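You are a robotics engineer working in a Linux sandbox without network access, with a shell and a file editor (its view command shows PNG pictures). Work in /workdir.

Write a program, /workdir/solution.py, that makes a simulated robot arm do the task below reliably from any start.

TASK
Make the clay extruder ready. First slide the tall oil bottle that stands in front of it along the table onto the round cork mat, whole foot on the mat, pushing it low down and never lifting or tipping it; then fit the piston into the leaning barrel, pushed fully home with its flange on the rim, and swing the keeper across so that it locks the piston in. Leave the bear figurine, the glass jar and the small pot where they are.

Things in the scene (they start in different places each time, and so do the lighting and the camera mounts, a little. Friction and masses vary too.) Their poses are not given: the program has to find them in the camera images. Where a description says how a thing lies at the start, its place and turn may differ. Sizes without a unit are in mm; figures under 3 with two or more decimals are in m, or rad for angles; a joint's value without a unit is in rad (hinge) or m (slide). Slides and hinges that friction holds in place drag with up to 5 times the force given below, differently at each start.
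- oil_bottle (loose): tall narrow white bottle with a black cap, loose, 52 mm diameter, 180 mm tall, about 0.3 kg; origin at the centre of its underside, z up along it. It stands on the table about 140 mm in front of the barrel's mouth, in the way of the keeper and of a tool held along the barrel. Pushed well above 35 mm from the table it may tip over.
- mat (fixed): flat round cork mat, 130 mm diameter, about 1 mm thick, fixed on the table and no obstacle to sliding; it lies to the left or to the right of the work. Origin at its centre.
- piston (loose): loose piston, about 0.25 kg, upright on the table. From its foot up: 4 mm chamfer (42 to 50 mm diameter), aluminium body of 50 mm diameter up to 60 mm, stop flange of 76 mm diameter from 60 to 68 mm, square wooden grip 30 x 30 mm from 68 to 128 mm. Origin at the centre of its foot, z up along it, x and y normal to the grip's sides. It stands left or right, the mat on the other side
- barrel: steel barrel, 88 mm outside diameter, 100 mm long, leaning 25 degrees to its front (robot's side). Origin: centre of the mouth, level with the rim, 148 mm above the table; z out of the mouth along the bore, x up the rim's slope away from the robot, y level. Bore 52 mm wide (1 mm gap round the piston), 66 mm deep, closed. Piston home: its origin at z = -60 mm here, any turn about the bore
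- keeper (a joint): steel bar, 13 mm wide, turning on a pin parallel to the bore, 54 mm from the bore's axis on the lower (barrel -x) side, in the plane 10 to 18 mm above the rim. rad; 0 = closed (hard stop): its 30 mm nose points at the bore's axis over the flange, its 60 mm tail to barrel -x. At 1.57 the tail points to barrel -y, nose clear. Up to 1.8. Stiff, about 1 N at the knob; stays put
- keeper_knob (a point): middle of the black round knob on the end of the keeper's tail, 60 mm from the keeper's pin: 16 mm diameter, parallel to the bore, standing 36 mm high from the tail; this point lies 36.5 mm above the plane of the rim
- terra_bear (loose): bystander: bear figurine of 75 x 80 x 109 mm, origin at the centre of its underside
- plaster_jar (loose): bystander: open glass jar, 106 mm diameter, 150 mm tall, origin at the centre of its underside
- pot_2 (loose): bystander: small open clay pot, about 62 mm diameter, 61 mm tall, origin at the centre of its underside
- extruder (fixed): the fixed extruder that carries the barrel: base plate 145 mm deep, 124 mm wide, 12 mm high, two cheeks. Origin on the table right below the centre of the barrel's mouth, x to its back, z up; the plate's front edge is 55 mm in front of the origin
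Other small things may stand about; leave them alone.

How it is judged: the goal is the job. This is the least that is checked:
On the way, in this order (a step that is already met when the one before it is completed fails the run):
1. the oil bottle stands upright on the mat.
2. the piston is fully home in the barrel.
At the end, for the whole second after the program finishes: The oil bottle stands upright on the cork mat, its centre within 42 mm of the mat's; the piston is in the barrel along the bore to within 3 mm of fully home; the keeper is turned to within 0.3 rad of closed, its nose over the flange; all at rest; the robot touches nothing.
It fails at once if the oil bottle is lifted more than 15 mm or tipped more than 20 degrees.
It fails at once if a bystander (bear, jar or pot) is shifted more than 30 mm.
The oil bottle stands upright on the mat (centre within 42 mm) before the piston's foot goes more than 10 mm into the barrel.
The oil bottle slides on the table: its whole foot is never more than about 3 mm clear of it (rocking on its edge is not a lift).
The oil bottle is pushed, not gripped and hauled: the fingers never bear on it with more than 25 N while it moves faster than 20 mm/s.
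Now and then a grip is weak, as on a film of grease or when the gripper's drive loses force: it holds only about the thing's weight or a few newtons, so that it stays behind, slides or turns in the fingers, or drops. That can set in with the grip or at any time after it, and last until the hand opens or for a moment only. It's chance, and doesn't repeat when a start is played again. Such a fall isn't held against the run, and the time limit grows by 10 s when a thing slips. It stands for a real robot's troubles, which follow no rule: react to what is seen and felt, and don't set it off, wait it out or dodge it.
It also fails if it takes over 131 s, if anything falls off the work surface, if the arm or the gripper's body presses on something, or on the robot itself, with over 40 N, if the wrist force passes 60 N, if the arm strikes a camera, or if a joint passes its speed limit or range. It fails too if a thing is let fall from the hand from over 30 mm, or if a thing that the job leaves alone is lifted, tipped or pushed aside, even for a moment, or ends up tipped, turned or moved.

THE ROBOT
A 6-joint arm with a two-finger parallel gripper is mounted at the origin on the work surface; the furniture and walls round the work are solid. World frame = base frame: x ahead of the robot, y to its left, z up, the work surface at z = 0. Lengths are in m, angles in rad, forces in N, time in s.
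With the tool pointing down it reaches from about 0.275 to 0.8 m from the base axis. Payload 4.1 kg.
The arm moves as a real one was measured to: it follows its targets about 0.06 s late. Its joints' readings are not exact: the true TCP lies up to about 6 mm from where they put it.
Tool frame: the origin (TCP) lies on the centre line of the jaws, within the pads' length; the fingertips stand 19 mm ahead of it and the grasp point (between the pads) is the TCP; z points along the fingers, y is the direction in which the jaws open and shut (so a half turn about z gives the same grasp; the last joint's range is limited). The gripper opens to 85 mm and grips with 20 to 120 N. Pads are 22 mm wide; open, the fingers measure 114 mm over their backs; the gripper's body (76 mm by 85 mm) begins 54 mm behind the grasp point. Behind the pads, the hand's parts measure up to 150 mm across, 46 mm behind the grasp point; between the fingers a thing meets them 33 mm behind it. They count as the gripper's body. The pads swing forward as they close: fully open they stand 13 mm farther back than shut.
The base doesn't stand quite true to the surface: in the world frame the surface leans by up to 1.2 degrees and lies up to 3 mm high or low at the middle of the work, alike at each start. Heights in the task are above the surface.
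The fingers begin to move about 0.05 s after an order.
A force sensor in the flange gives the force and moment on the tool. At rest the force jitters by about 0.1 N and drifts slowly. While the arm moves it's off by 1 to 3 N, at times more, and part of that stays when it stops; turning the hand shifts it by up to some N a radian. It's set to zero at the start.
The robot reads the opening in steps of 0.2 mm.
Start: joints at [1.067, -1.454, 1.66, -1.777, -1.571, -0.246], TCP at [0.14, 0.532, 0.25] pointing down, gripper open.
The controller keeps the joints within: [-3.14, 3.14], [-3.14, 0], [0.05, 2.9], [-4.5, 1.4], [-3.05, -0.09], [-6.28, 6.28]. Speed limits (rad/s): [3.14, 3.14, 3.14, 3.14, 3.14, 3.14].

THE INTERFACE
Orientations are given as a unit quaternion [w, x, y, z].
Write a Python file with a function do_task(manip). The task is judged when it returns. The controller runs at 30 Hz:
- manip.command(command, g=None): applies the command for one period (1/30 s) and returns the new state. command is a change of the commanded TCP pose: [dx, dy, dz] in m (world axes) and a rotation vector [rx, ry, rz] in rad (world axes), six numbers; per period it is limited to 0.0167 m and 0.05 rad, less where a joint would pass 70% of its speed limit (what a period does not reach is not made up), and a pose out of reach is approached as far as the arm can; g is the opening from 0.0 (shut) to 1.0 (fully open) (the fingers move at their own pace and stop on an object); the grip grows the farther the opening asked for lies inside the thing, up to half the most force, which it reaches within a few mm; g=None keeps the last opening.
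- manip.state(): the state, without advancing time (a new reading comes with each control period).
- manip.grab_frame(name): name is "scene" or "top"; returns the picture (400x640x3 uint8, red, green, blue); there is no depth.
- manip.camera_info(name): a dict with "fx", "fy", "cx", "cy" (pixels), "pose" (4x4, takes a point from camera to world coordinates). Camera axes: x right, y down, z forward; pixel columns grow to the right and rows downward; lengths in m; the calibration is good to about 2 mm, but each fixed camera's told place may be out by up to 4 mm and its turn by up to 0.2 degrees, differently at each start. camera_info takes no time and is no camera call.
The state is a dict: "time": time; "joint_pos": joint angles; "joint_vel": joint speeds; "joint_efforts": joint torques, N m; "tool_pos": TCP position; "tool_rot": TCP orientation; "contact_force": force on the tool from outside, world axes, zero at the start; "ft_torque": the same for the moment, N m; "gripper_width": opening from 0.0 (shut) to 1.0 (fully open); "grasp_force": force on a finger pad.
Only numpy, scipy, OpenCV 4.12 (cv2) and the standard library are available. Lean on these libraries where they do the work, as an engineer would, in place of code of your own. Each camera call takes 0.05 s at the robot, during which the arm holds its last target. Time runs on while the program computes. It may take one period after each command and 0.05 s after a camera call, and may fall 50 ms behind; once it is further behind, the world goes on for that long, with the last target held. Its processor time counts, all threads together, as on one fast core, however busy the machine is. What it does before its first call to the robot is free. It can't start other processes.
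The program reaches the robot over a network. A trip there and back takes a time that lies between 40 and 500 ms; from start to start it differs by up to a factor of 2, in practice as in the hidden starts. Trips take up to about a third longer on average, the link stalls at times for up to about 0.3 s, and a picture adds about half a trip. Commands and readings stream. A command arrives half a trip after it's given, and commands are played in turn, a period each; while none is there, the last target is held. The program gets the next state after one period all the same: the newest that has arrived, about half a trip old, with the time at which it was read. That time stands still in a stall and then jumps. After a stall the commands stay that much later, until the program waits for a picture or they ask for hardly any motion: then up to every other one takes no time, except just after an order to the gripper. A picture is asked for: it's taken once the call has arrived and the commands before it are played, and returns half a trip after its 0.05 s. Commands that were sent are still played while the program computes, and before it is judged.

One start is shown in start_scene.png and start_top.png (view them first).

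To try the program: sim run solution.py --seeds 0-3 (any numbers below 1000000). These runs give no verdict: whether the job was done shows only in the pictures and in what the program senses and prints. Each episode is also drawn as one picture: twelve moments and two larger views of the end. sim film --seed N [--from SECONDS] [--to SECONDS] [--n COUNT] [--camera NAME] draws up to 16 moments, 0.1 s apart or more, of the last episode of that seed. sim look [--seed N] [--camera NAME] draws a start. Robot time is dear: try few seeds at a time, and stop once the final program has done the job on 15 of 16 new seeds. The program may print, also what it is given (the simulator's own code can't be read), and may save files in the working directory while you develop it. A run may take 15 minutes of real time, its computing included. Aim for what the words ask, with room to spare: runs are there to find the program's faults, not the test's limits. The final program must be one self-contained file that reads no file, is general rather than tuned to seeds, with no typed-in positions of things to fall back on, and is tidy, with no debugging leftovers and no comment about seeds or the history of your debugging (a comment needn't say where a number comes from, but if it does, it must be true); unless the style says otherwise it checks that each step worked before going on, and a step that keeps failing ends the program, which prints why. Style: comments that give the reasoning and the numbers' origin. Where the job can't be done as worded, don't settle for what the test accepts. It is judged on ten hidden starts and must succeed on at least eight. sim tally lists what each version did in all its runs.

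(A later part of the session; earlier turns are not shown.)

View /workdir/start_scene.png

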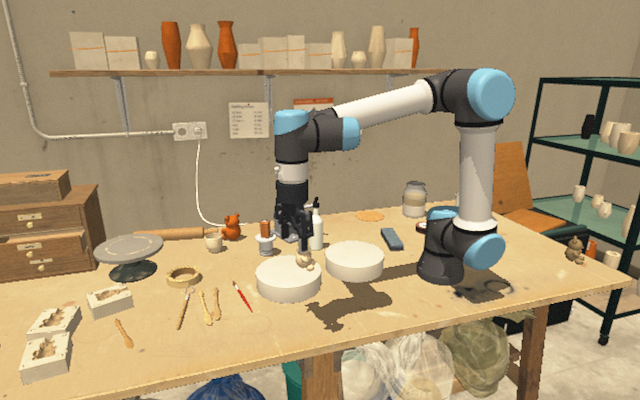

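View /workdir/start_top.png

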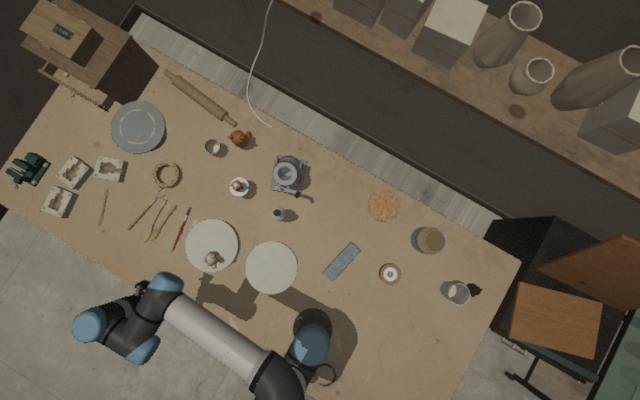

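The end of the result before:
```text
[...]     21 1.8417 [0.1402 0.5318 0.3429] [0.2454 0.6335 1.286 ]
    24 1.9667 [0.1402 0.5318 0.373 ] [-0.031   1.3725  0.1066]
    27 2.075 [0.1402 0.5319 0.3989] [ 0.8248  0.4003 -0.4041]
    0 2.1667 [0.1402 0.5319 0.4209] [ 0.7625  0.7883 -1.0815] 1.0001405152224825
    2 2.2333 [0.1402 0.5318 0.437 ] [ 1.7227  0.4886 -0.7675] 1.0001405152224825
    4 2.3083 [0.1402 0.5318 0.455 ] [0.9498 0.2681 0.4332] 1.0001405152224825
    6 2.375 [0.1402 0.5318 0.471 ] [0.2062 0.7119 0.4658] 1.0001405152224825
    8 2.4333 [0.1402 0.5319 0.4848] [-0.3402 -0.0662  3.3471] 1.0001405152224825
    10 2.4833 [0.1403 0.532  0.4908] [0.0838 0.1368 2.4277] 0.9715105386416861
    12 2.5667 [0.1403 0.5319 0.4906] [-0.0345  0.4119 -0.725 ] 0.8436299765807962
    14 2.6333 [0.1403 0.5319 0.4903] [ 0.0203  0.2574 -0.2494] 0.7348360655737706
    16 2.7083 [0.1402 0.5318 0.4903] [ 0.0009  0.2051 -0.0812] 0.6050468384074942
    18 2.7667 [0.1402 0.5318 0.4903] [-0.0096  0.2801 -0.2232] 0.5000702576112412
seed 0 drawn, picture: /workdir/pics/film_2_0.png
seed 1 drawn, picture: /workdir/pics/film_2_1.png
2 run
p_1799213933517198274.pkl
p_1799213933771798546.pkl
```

```bash
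cd /workdir; python3 -c "
import cv2,numpy as np,pickle,glob
o=[]
for f in sorted(glob.glob('data/p_*')):
  d=pickle.load(open(f,'rb'))
  print(d['top']['pose'][:3,3], np.std(d['top0'].astype(float)-d['top1'])/1.414)
  o.append(np.hstack([cv2.resize(d['scene1'][170:280,200:400,::-1],None,fx=5,fy=5,interpolation=cv2.INTER_CUBIC),cv2.resize(d['top0'][135:225,265:365,::-1],(611,550),interpolation=cv2.INTER_CUBIC)]))
cv2.imwrite('/tmp/a.png',np.vstack(o))"
```

View /tmp/a.png

View /workdir/pics/film_2_0.png

```text
[0.38972198 0.03257415 1.41833479] 1.3245070478710677
[0.38746878 0.04405358 1.42109045] 1.2528739210743933
```

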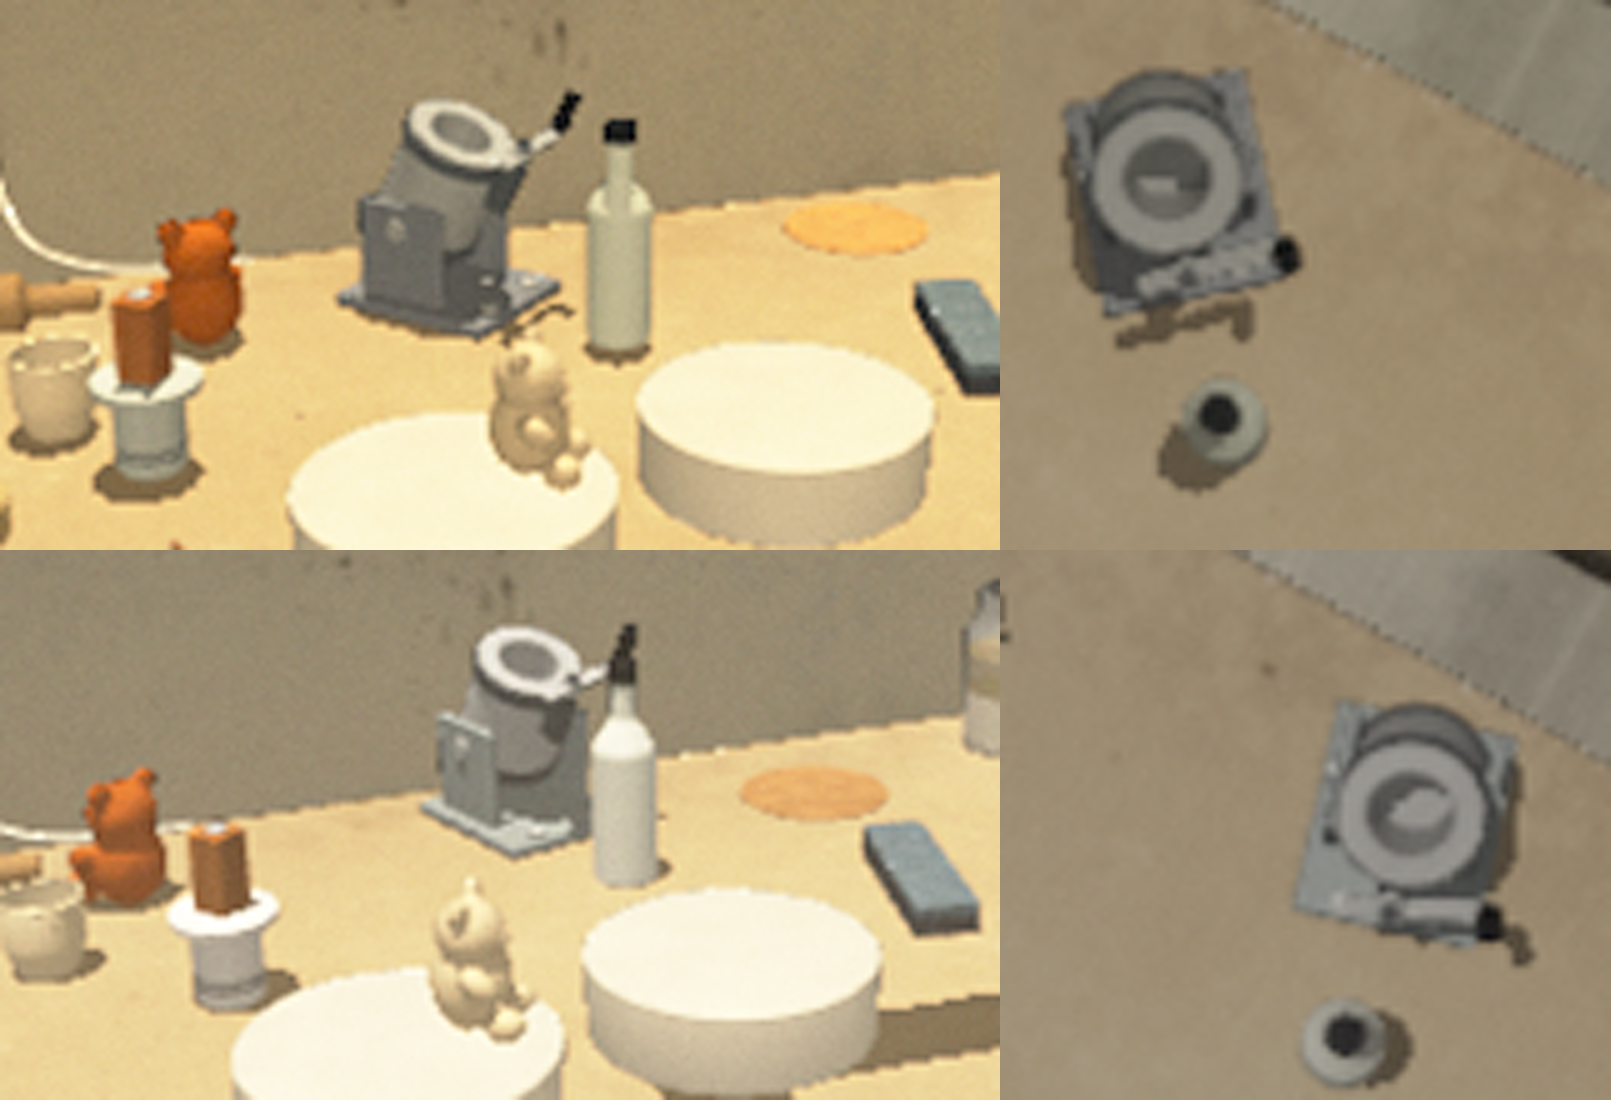

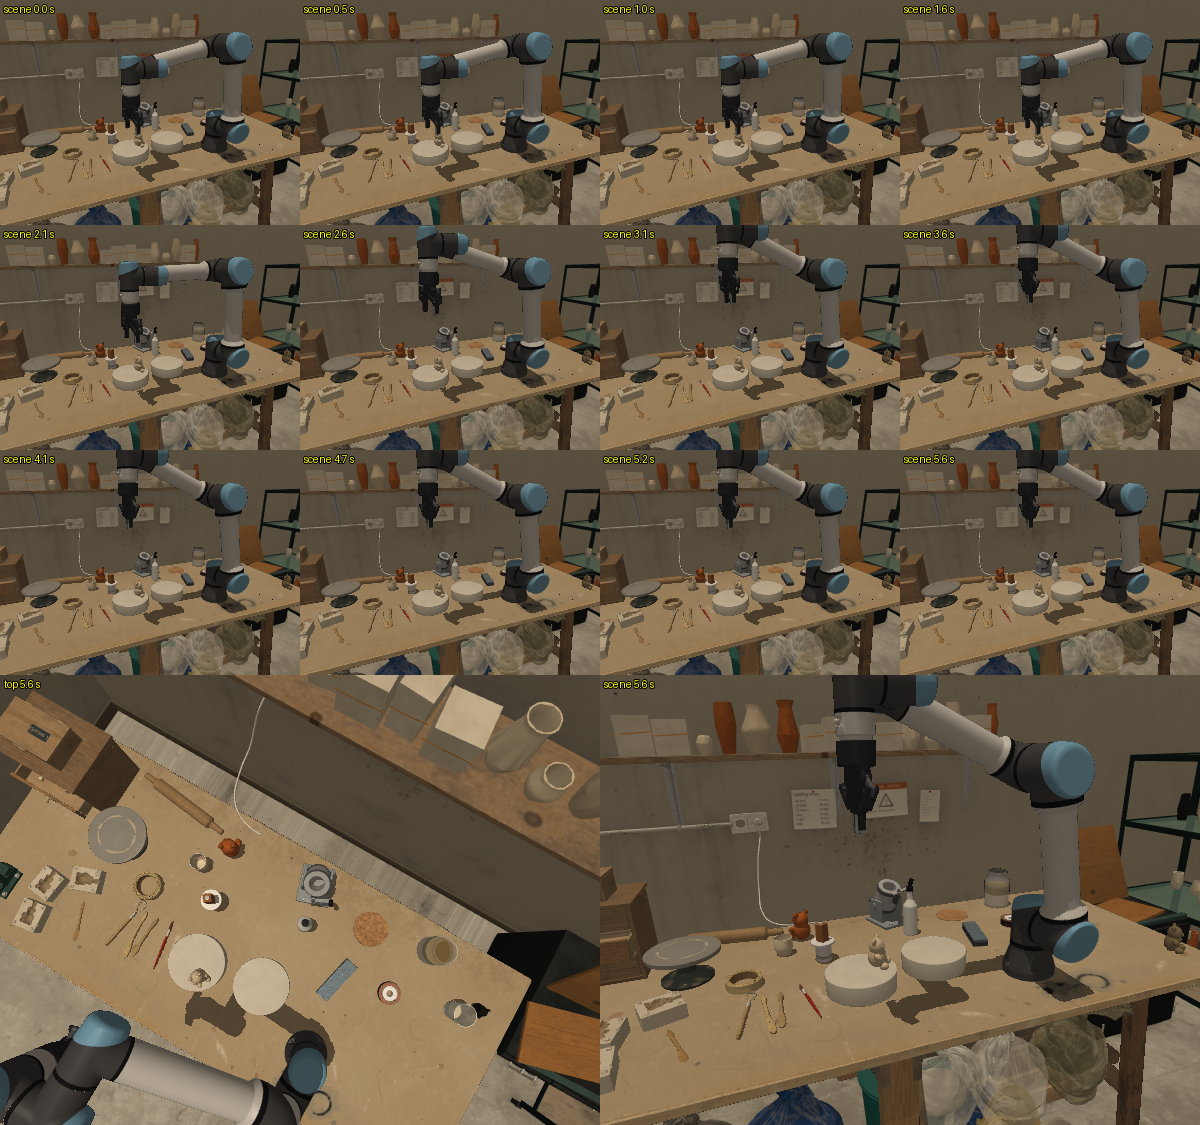

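```bash
cd /workdir; cat > dev/rect.py <<'E'
import cv2,numpy as np,pickle,glob
def proj(c,P):
    T=c['pose'];q=(P-T[:3,3])@T[:3,:3]
    return np.stack([c['fx']*q[...,0]/q[...,2]+c['cx'],c['fy']*q[...,1]/q[...,2]+c['cy']],-1)
o=[]
for f in sorted(glob.glob('data/p_*')):
  d=pickle.load(open(f,'rb'))
  X,Y=np.meshgrid(np.arange(.85,0,-.001),np.arange(.6,-.6,-.001),indexing='ij')
  uv=proj(d['top'],np.stack([X,Y,0*X],-1)).astype(np.float32)
  im=cv2.remap(d['top0'][...,::-1].copy(),uv[...,0],uv[...,1],cv2.INTER_CUBIC)
  for x in np.arange(.1,.85,.1):
    r=int((.85-x)*1000);im[r,::4]=255;cv2.putText(im,'%.1f'%x,(0,r),0,.5,(0,255,255))
  for y in np.arange(-.5,.6,.1):
    r=int((.6-y)*1000);im[::4,r]=255;cv2.putText(im,'%.1f'%y,(r,15),0,.5,(0,255,255))
  o.append(im)
cv2.imwrite('/tmp/a.png',np.vstack(o))
E
python3 dev/rect.py
```

View /tmp/a.png

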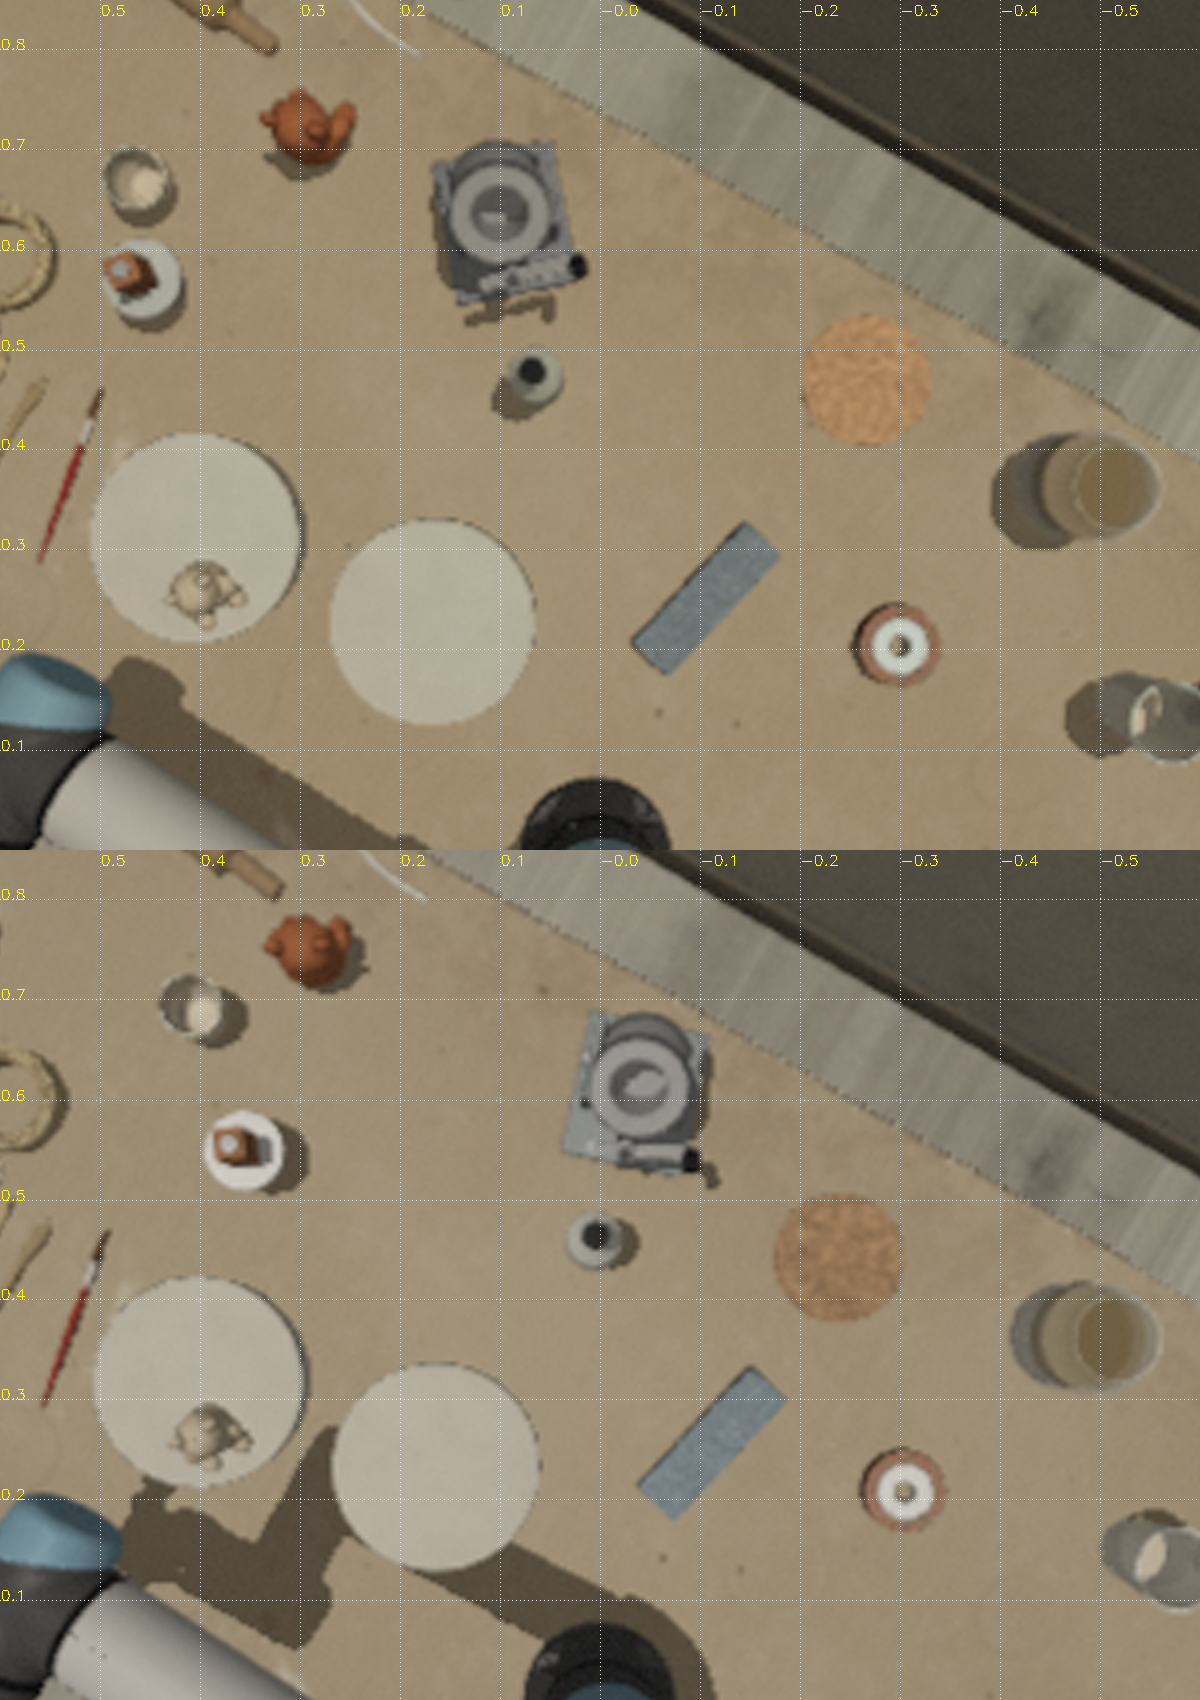

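```bash
cd /workdir; cat > dev/touch.py <<'E'
import numpy as np, pickle, time
from scipy.spatial.transform import Rotation as Rot
class A:
    def __init__(s,m):
        s.m=m; s.s=m.state(); s.p=s.s['tool_pos'].copy(); s.R=Rot.from_quat(s.s['tool_rot'],scalar_first=True); s.log=[]
    def step(s,p,R=None,g=None):
        R=s.R if R is None else R
        s.s=s.m.command(np.r_[p-s.p,(R*s.R.inv()).as_rotvec()],g); s.p=np.array(p);s.R=R
        s.log.append((s.p.copy(),dict(s.s)))
    def move(s,p,R=None,v=.3,g=None):
        R=s.R if R is None else R
        p=np.array(p);p0,R0=s.p,s.R; w=(R*R0.inv()).as_rotvec()
        n=int(30*max(np.linalg.norm(p-p0)/v*1.57,np.linalg.norm(w)/1.2*1.57,.4))
        for i in range(1,n+1):
            u=.5-.5*np.cos(np.pi*i/n); s.step(p0+u*(p-p0),Rot.from_rotvec(u*w)*R0,g)
    def wait(s,n):
        for i in range(n): s.step(s.p)
def do_task(m):
    np.set_printoptions(precision=4,suppress=True,linewidth=150)
    a=A(m); d={c:m.camera_info(c) for c in('top','scene')}
    R=Rot.from_matrix(np.array([[0,1,0],[1,0,0],[0,0,-1.]]))
    a.move([.14,.53,.3],R,g=0)
    for k,(x,y) in enumerate([(.58,.25),(.42,.2),(.38,-.1),(.33,-.3)]):
        a.move([x,y,.27]); a.move([x,y,.04]); a.wait(18)
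        d['scene%d'%k]=m.grab_frame('scene'); d['s%d'%k]=m.state()
        f0=a.s['contact_force'].copy(); print('f0',f0)
        for i in range(300):
            lead=a.s['tool_pos'][2]-a.p[2]
            a.step(a.p-[0,0,.0002*(lead<.002)])
            if a.s['contact_force'][2]-f0[2]>3: break
        print('touch',a.s['tool_pos'],a.s['joint_pos'])
        for j in range(4 if k==1 else 1):
            a.wait(18); print(' cmd',a.p,'meas',a.s['tool_pos'],'F',a.s['contact_force']-f0,a.s['ft_torque'])
            if k==1: a.step(a.p+[0,0,.0005])
        a.move([x,y,.27])
    d['log']=a.log
    pickle.dump(d,open('data/t_%d.pkl'%(time.time_ns()),'wb'))
E
sim run dev/touch.py --seeds 0-1
```

```bash
cd /workdir; mkdir -p data/look; for s in $(seq 0 39); do p=$(sim look --seed $s --camera top | awk '{print $2}'); mv $p data/look/top_$s.png; done; python3 -c "
import cv2,numpy as np
im=[cv2.imread(f'data/look/top_{i}.png')[110:290,185:455] for i in range(8,40)]
cv2.imwrite('/tmp/a.png',cv2.resize(np.vstack([np.hstack(im[i:i+4]) for i in range(0,32,4)]),None,fx=1.4,fy=1.4,interpolation=cv2.INTER_CUBIC))"
```

View /tmp/a.png

```text
seed 0: stopped at 21.57 s: the force at the wrist passed 60 N (21.57 s)
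  peaks (forces smoothed over 0.04 s; joint_speed as a share of its limit): {'wrist_N': 60.53, 'joint_speed': 0.31}
  printed:
    f0 [-1.9996  0.2095 -0.1176]
    touch [0.58   0.25   0.0153] [ 0.1932 -1.0245  1.7379 -2.2842 -1.5708 -1.3776]
     cmd [0.58   0.25   0.0136] meas [0.5801 0.25   0.0149] F [-13.7823  -4.1696  25.4668] [-1.1949  3.9042  0.0073]
    f0 [-1.9137 -0.2075  0.2267]
    touch [0.42   0.2    0.0152] [ 0.1522 -1.3313  2.2281 -2.4678 -1.5708 -1.4185]
seed 1: stopped at 31.92 s: the force at the wrist passed 60 N (31.92 s)
  peaks (forces smoothed over 0.04 s; joint_speed as a share of its limit): {'wrist_N': 61.19, 'joint_speed': 0.3}
  printed:
    f0 [0.7749 1.0239 0.1275]
    touch [0.58   0.25   0.0152] [ 0.1932 -1.0245  1.7379 -2.2845 -1.5709 -1.3776]
     cmd [0.58   0.25   0.0132] meas [0.5802 0.25   0.0149] F [-17.4302  -5.2822  31.6419] [-1.4949  4.7771 -0.0241]
    f0 [0.7689 0.8067 0.1511]
    touch [0.42   0.2    0.0152] [ 0.1522 -1.3314  2.2281 -2.4676 -1.5708 -1.4186]
     cmd [0.42   0.2    0.0134] meas [0.4202 0.2    0.0148] F [-24.7887  -6.3665  50.9807] [-1.7863  6.7584 -0.0252]
     cmd [0.42   0.2    0.0139] meas [0.4202 0.2    0.0149] F [-17.8523  -4.5739  36.7089] [-1.3131  4.9015  0.0035]
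     cmd [0.42   0.2    0.0144] meas [0.4201 0.2    0.015 ] F [-11.1075  -2.5824  22.9067] [-0.7921  3.0067 -0.0195]
     cmd [0.42   0.2    0.0149] meas [0.4201 0.2    0.0152] F [-4.0947 -1.035   9.0663] [-0.3206  1.169  -0.0256]
    f0 [0.854  1.0015 0.1323]
    touch [ 0.38   -0.1     0.0185] [-0.6054 -1.49    2.4177 -2.4988 -1.5708 -2.1762]
seed 0 drawn, picture: /workdir/pics/film_4_0.png
seed 1 drawn, picture: /workdir/pics/film_4_1.png
2 run
```

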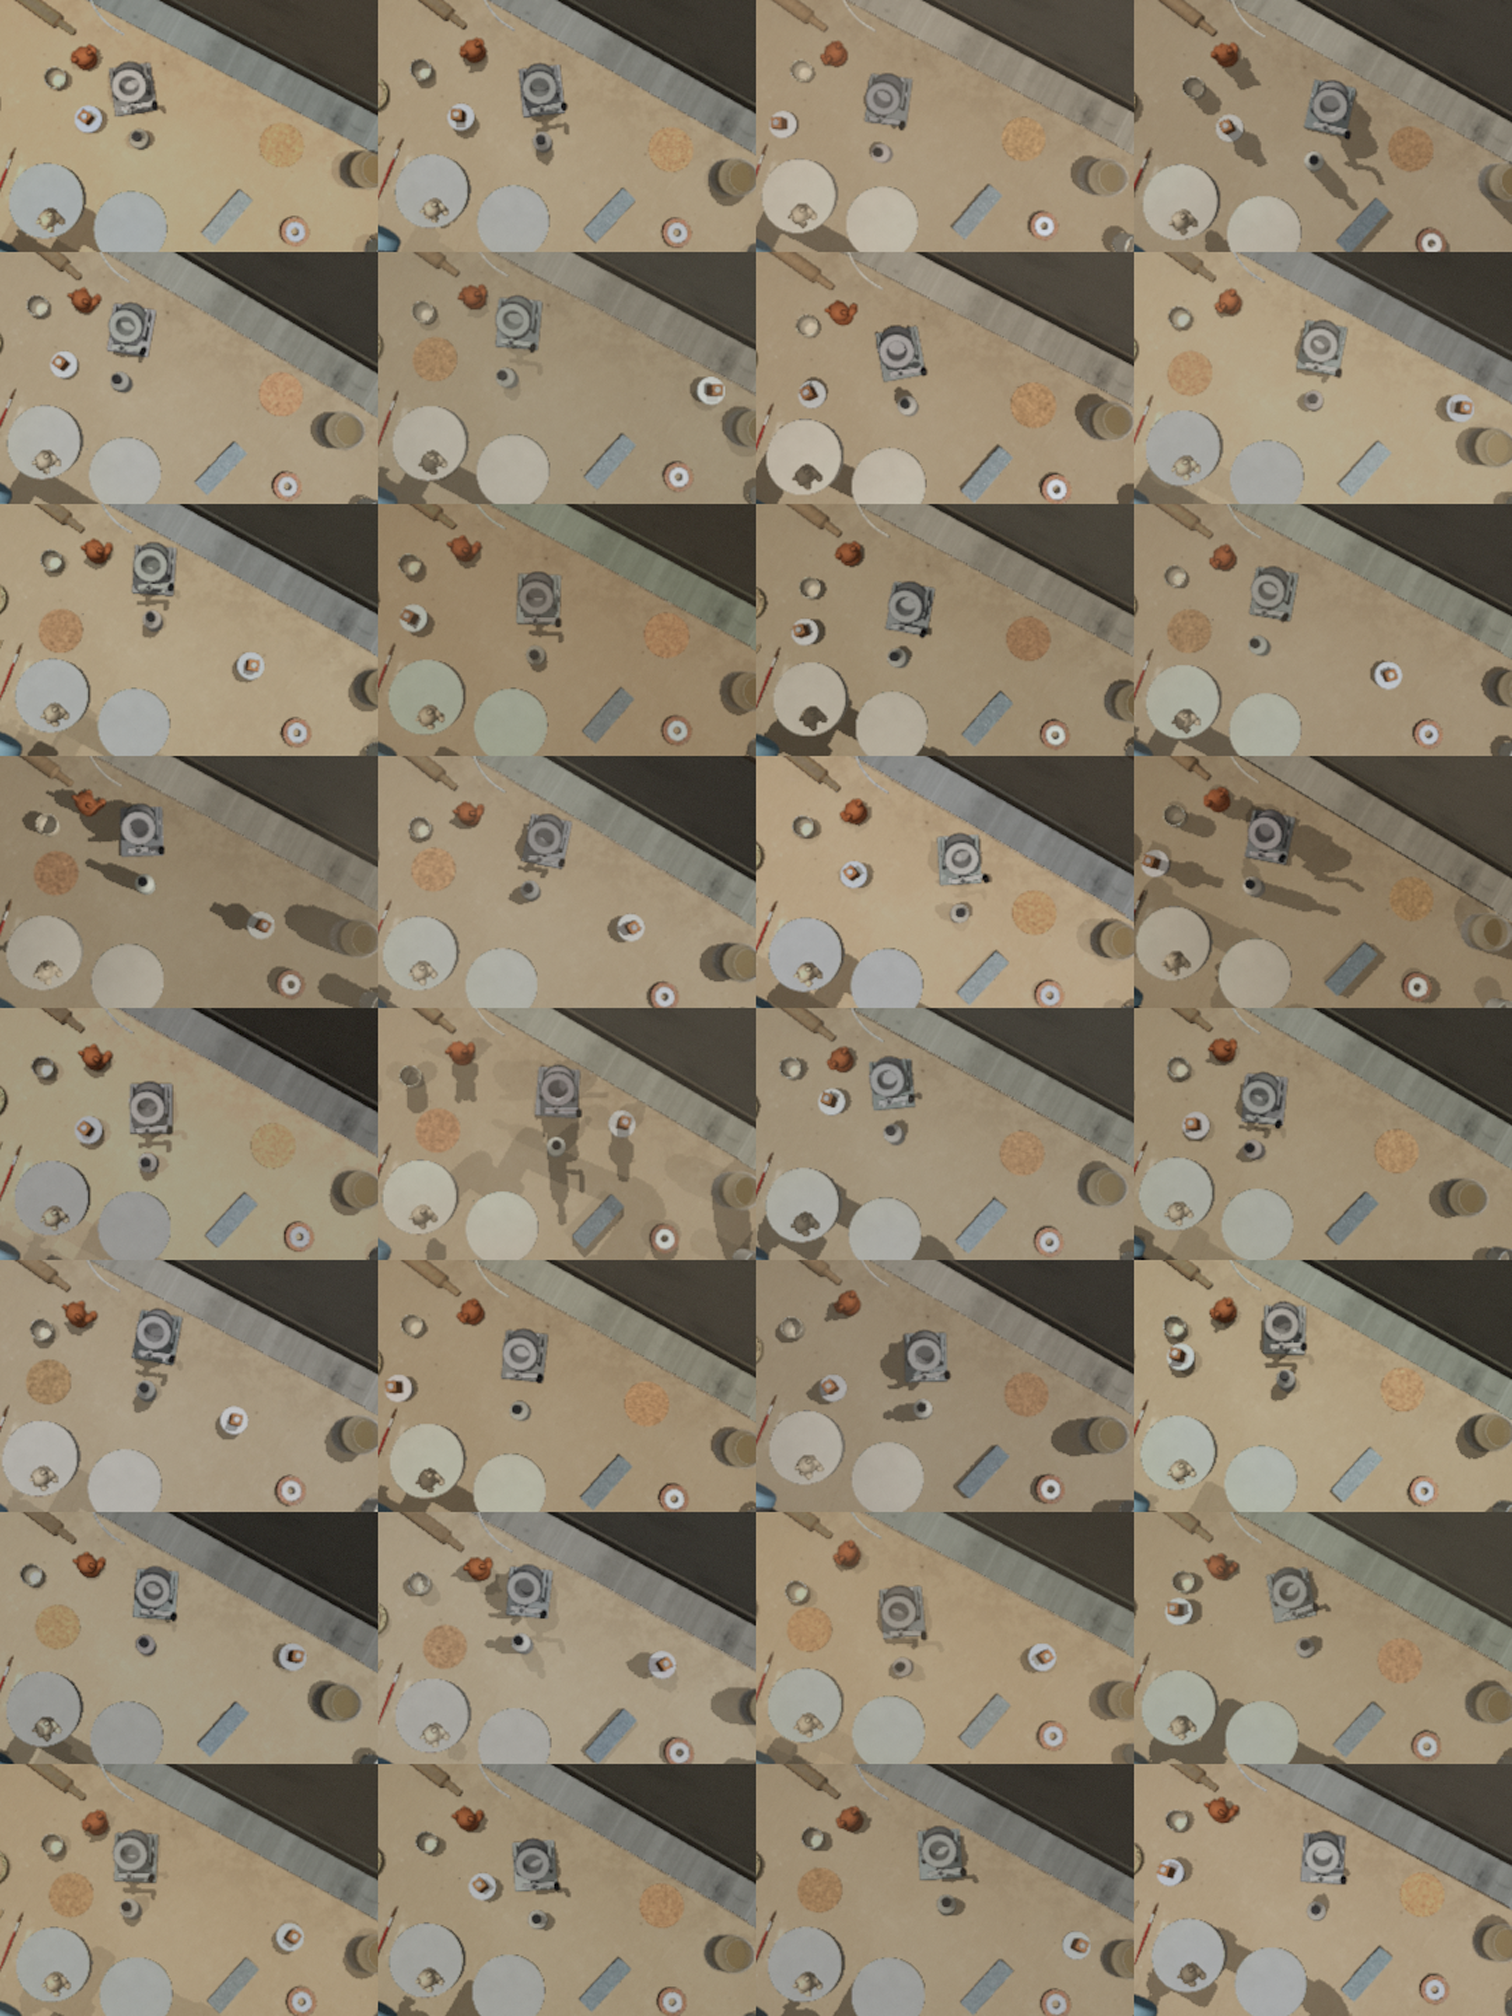

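```bash
cd /workdir; cat > dev/p1_vision.py <<'E'
"""Make the clay extruder ready: push the bottle onto the mat, fit the piston, close the keeper.

All geometry is in the table frame (the base frame with the surface's lean taken out), in m and rad.
Sizes come from the task's description unless a comment says otherwise.
"""
from collections import deque

import cv2
import numpy as np
from scipy.optimize import minimize
from scipy.spatial.transform import Rotation

X, Y, Z = np.eye(3)


class Failure(Exception):
    """A step that did not work and cannot be retried."""


def turn(vector):
    return Rotation.from_rotvec(vector).as_matrix()


def unit(vector):
    return vector / np.linalg.norm(vector)


def frame(origin=(0, 0, 0), rotation=np.eye(3)):
    pose = np.eye(4)
    pose[:3, :3], pose[:3, 3] = rotation, origin
    return pose


def place(pose, points):
    return np.asarray(points) @ pose[:3, :3].T + pose[:3, 3]


def heading(vector):
    return np.arctan2(vector[1], vector[0])


# The surface is alike at each start. Touching it with the fingertips at three places gave
# z = -0.0029 + 0.0036 x - 0.0115 y in the base frame.
TABLE = frame((0, 0, -0.0029), turn([-0.0115, -0.0036, 0]))
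FROM_BASE = np.linalg.inv(TABLE)


# ---------------------------------------------------------------- shapes

class Solid:
    """A box or a cylinder about z (size = diameter, or the two sides) from height z0 to z1."""

    def __init__(self, size, z0, z1, pose=np.eye(4)):
        self.round = np.isscalar(size)
        self.half = np.r_[np.broadcast_to(size, 2) / 2, (z1 - z0) / 2]
        self.pose = pose @ frame((0, 0, (z0 + z1) / 2))

    def distance(self, points):
        """Signed distance of points from the surface."""
        local = np.abs((points - self.pose[:3, 3]) @ self.pose[:3, :3])
        if self.round:
            over = np.stack([np.hypot(local[..., 0], local[..., 1]), local[..., 2]], -1) - self.half[1:]
        else:
            over = local - self.half
        return np.linalg.norm(np.maximum(over, 0), axis=-1) + np.minimum(over.max(-1), 0)

    def edges(self, eye, spacing=0.004):
        """Points and tangents, about a pixel apart, of the lines that may show as edges from eye."""
        a, b, h = self.half
        if self.round:
            angles = np.linspace(0, 2 * np.pi, int(2 * np.pi * a / spacing), endpoint=False)
            ring = a * np.c_[np.cos(angles), np.sin(angles), 0 * angles]
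            side = a * unit(np.cross(Z, (eye - self.pose[:3, 3]) @ self.pose[:3, :3]))
            uprights = [side, -side]
        else:
            ring = uprights = np.array([[a, b, 0], [-a, b, 0], [-a, -b, 0], [a, -b, 0]])
        lines = [(p - h * Z, p + h * Z) for p in uprights]
        lines += [(p + z * Z, q + z * Z) for z in (-h, h) for p, q in zip(ring, np.roll(ring, 1, 0))]
        start, end = np.array(lines).transpose(1, 0, 2)
        counts = np.maximum(np.linalg.norm(end - start, axis=1) / spacing, 1).astype(int)
        share = np.concatenate([(np.arange(n) + 0.5) / n for n in counts])[:, None]
        start, along = np.repeat(start, counts, 0), np.repeat(end - start, counts, 0)
        return place(self.pose, start + share * along), along @ self.pose[:3, :3].T


def visible_edges(solids, eye):
    """The edge points (and tangents) that no solid hides from eye."""
    points, tangents = (np.vstack(part) for part in zip(*(s.edges(eye) for s in solids)))
    rays = (eye - points) / np.linalg.norm(eye - points, axis=1, keepdims=True)
    probes = points[:, None] + rays[:, None] * np.geomspace(0.002, 0.16, 20)[:, None]
    seen = np.min([s.distance(probes).min(1) for s in solids], 0) > -0.0008
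    return points[seen], tangents[seen]


BARREL = frame((0, 0, 0.148), turn(-np.radians(25) * Y))  # in the extruder's frame
PIN = np.array([-0.054, 0, 0])  # in the barrel's frame
KEEPER_OPEN = 1.57
KNOB_ARM = 0.060


def keeper_frame(angle):
    """The keeper in the barrel's frame: the tail points along its -x."""
    return frame(PIN, turn(angle * Z))


def knob_point(angle, height=0.0365):
    return place(keeper_frame(angle), [-KNOB_ARM, 0, height])


def extruder_solids(angle=KEEPER_OPEN):
    """The cheeks and the keeper's bracket are not in the description: sized from the pictures."""
    keeper = BARREL @ keeper_frame(angle)
    return [Solid(0.088, -0.100, 0, BARREL),
            Solid(0.052, -0.0002, 0, BARREL),  # the bore's edge
            Solid((0.145, 0.124), 0, 0.012, frame((0.0175, 0, 0))),
            Solid((0.090, 0.013), 0.010, 0.018, keeper @ frame((-0.015, 0, 0))),
            Solid(0.016, 0.018, 0.054, keeper @ frame((-KNOB_ARM, 0, 0))),
            Solid((0.022, 0.024), -0.030, 0.008, BARREL @ frame(PIN)),
            *(Solid((0.075, 0.010), 0.012, 0.100, frame((0.025, y, 0))) for y in (-0.050, 0.050))]


PISTON = [Solid(0.050, 0.002, 0.060), Solid(0.076, 0.060, 0.068), Solid((0.030, 0.030), 0.068, 0.128)]
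MAT = [Solid(0.130, 0, 0.001)]
# The bottle's shoulder differs from start to start; body and cap are sized from the pictures.
BOTTLE = [Solid(0.052, 0, 0.110), Solid(0.026, 0.164, 0.180)]


# ---------------------------------------------------------------- vision

class View:
    """One picture with its calibration.

    Colours are logarithms of ratios, relative to the bare table, which takes out the strength
    and tint of the light and most of the shadows.
    """

    def __init__(self, picture, info):
        self.pose = FROM_BASE @ info["pose"]
        self.eye = self.pose[:3, 3]
        self.focal = np.array([info["fx"], info["fy"]])
        self.centre = np.array([info["cx"], info["cy"]])
        red, green, blue = cv2.split(np.log(picture.astype(np.float32) + 12))
        colours = cv2.merge([(red + green + blue) / 3, red - blue, red - green])
        colours -= np.median(self.sample(colours, GRID[::4, ::4]), axis=(0, 1))
        self.light, self.warm, self.red = cv2.split(colours)
        weighted = cv2.GaussianBlur(colours * np.float32([1, 1.5, 1.5]), (0, 0), 0.5)
        self.slopes = [cv2.Scharr(weighted, -1, *order, scale=1 / 32) for order in ((1, 0), (0, 1))]

    def project(self, points):
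        local = (points - self.eye) @ self.pose[:3, :3]
        return local[..., :2] / local[..., 2:] * self.focal + self.centre

    def sample(self, image, points, method=cv2.INTER_LINEAR):
        pixels = self.project(points).astype(np.float32)
        values = cv2.remap(image, pixels if pixels.ndim == 3 else pixels[None], None, method)
        return values if pixels.ndim == 3 else values[0]

    def ring_mean(self, image, height, inner, outer):
        """For each place of GRID, the mean of image over a level ring at that height."""
        radius = np.hypot(*np.mgrid[-30:31, -30:31]) * CELL
        ring = ((radius >= inner) & (radius <= outer)).astype(np.float32)
        return cv2.filter2D(self.sample(image, GRID + height * Z), -1, ring / ring.sum())

    def grey(self):
        """1 on steel, aluminium and white, 0 on the tan table."""
        return np.clip(-self.warm / 0.25, 0, 1)

    def orange(self):
        """1 on the piston's wooden grip, 0 on the table."""
        return np.clip(self.red / 0.20, 0, 1)

    def dark(self):
        """1 on black plastic, 0 on the table and in its lighter shadows."""
        return np.clip((-self.light - 0.4) / 0.6, 0, 1)

    def edge_scorer(self, solids, pose):
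        """A function that tells how well the solids' edges, at poses near this one, meet the picture's."""
        points, tangents = visible_edges(solids, place(np.linalg.inv(pose), self.eye))
        along = self.project(place(pose, points + 0.01 * tangents)) - self.project(place(pose, points))
        along /= np.linalg.norm(along, axis=1, keepdims=True) + 1e-12

        def score(pose):
            du, dv = (self.sample(s, place(pose, points), cv2.INTER_CUBIC) for s in self.slopes)
            across = np.linalg.norm(du * along[:, 1:] - dv * along[:, :1], axis=1)
            return np.mean(across / (across + 0.15))  # saturates, so that no one strong edge decides
        return score


# The search area: the part of the table in front of the robot that the arm can reach.
CELL = 0.003
GRID = np.stack(np.meshgrid(np.arange(0.15, 0.80, CELL), np.arange(-0.62, 0.66, CELL), 0, indexing="ij"), -1)[:, :, 0]


def best_place(score, least, name):
    index = np.unravel_index(np.argmax(score), score.shape)
    if score[index] < least:
        raise Failure(f"cannot find the {name} (match {score[index]:.2f})")
    return GRID[index].copy()


def near(point, radius):
    return np.linalg.norm(GRID[..., :2] - point[:2], axis=-1) < radius


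def fit(views, solids, pose_of, guess, steps):
    """Refine the parameters of pose_of until the solids' edges lie on those in the pictures."""
    guess, steps = np.array(guess, float), np.array(steps, float)
    for _ in range(2):  # which edges are visible depends on the pose
        scorers = [view.edge_scorer(solids, pose_of(guess)) for view in views]
        result = minimize(lambda x: -np.mean([score(pose_of(guess + x * steps)) for score in scorers]),
                          np.zeros(len(guess)), method="Nelder-Mead",
                          options=dict(initial_simplex=np.vstack([np.zeros(len(guess)), np.eye(len(guess))]),
                                       xatol=0.03, fatol=1e-3))
        guess = guess + result.x * steps
    return guess, -result.fun


def standing(parameters):
    """Pose of a thing on the table, from x, y and perhaps its turn."""
    return frame((*parameters[:2], 0), turn(np.sum(parameters[2:]) * Z))


def fit_standing(top, solids, point, yaws):
    """Fit from several starting turns and keep the best."""
    fits = [fit([top], solids, standing, (*point[:2], yaw), (0.002, 0.002, 0.05)) for yaw in yaws]
    return standing(max(fits, key=lambda found: found[1])[0])


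def find_extruder(top):
    """The rim is a light grey ring, darker within and without, amid more grey."""
    rim = top.ring_mean(top.light, 0.148, 0.030, 0.039)
    contrast = rim - (top.ring_mean(top.light, 0.148, 0.016, 0.023) + top.ring_mean(top.light, 0.148, 0.045, 0.051)) / 2
    grey = np.minimum(top.ring_mean(top.grey(), 0.148, 0, 0.025), top.ring_mean(top.grey(), 0.148, 0.040, 0.055))
    mouth = best_place(np.minimum(contrast, 0.3) * np.clip(2 * grey - 0.8, 0, 1), 0.04, "barrel")
    solids = extruder_solids()
    score = top.edge_scorer(solids, frame(mouth))
    yaw = max(np.arange(-0.7, 0.7, 0.03), key=lambda yaw: score(standing((*mouth[:2], yaw))))
    return fit_standing(top, solids, mouth, yaw + np.array([-0.05, 0, 0.05]))


def find_keeper_angle(views, barrel):
    """The angle at which the black knob shows best."""
    angles = np.arange(-0.1, 1.9, 0.02)
    knobs = place(barrel, [[knob_point(a, h) for h in (0.028, 0.036, 0.044, 0.052)] for a in angles])
    darkness = sum(view.sample(-view.light, knobs).mean(1) for view in views)
    return angles[np.argmax(cv2.GaussianBlur(darkness, (1, 9), 2))]


def find_bottle(top, around, radius):
    """A black cap above a white body."""
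    cap = top.ring_mean(top.light, 0.175, 0.015, 0.020) - top.ring_mean(top.light, 0.175, 0, 0.009)
    body = top.ring_mean(top.grey(), 0.115, 0.012, 0.024)
    point = best_place(cap * body * near(around, radius), 0.15, "bottle")
    return np.r_[fit([top], BOTTLE, standing, point[:2], (0.002, 0.002))[0], 0]


def find_mat(top):
    """A disc a little more orange than the table round it."""
    cork = np.clip((top.warm + top.red) / 0.20, 0, 1)
    inside = np.minimum(top.ring_mean(cork, 0, 0, 0.045), top.ring_mean(cork, 0, 0.050, 0.062))
    point = best_place(inside - top.ring_mean(cork, 0, 0.068, 0.082), 0.2, "mat")
    return np.r_[fit([top], MAT, standing, point[:2], (0.002, 0.002))[0], 0]


def find_standing_piston(top):
    """An orange grip on a grey flange."""
    grip = top.ring_mean(top.orange(), 0.115, 0.006, 0.017)
    flange = top.ring_mean(top.grey(), 0.068, 0.026, 0.036)
    point = best_place(grip * flange, 0.2, "piston")
    return fit_standing(top, PISTON, point, np.arange(4) * np.pi / 8)
E
cat > dev/tv.py <<'E'
import sys,pickle,glob,time; sys.path.insert(0,'dev')
import p1_vision as S
from p1_vision import *
np.set_printoptions(precision=4,suppress=True,linewidth=150)
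def crop(view,pic,solids,pose,h=.07,r=30,k=6,draw=True):
    c=np.round(view.project(place(pose,[0,0,h]))).astype(int)
    im=cv2.resize(cv2.getRectSubPix(pic,(2*r+1,2*r+1),(float(c[0]),float(c[1])))[...,::-1],None,fx=k,fy=k,interpolation=cv2.INTER_CUBIC)
    if draw:
        P,_=visible_edges(solids,place(np.linalg.inv(pose),view.eye))
        for u in (view.project(place(pose,P))-c+r+.5)*k-.5: cv2.circle(im,tuple(np.round(u).astype(int)),1,(0,255,0),-1)
    return im
if __name__=='__main__':
  rows=[]
  for f in sorted(glob.glob('data/p_*')):
    d=pickle.load(open(f,'rb')); t=time.process_time()
    top=View(d['top0'],d['top']); sc=View(d['scene1'],d['scene'])
    e=find_extruder(top); b=find_bottle(top,place(e,[-.14,0,0]),.06); m=find_mat(top); p=find_standing_piston(top)
    print(e[:3,3],heading(e[:3,0]),b,m,p[:3,3],heading(p[:3,0]),find_keeper_angle([top],e@BARREL),time.process_time()-t)
    for v,pic in((top,d['top0']),(sc,d['scene1'])):
        rows.append(np.hstack([crop(v,pic,extruder_solids(),e,.1,k=7,draw=False),crop(v,pic,extruder_solids(),e,.1,k=7),crop(v,pic,BOTTLE,frame(b),.09,k=7),crop(v,pic,PISTON,p,k=7)]))
  cv2.imwrite('/tmp/a.png',np.vstack(rows))
E
python3 dev/tv.py
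```

View /tmp/a.png

```text
[0.6111 0.0911 0.    ] 0.2076171339617502 [0.4694 0.062  0.    ] [ 0.4696 -0.2647  0.    ] [0.5643 0.4398 0.    ] 0.6079808518403479 1.6600000000000001 0.289956152
[ 0.5898 -0.0327  0.    ] -0.18905711923812277 [0.4557 0.0074 0.    ] [ 0.4426 -0.2382  0.    ] [0.5418 0.3417 0.    ] -0.04585692463597069 1.7000000000000002 0.28076655799999983
```

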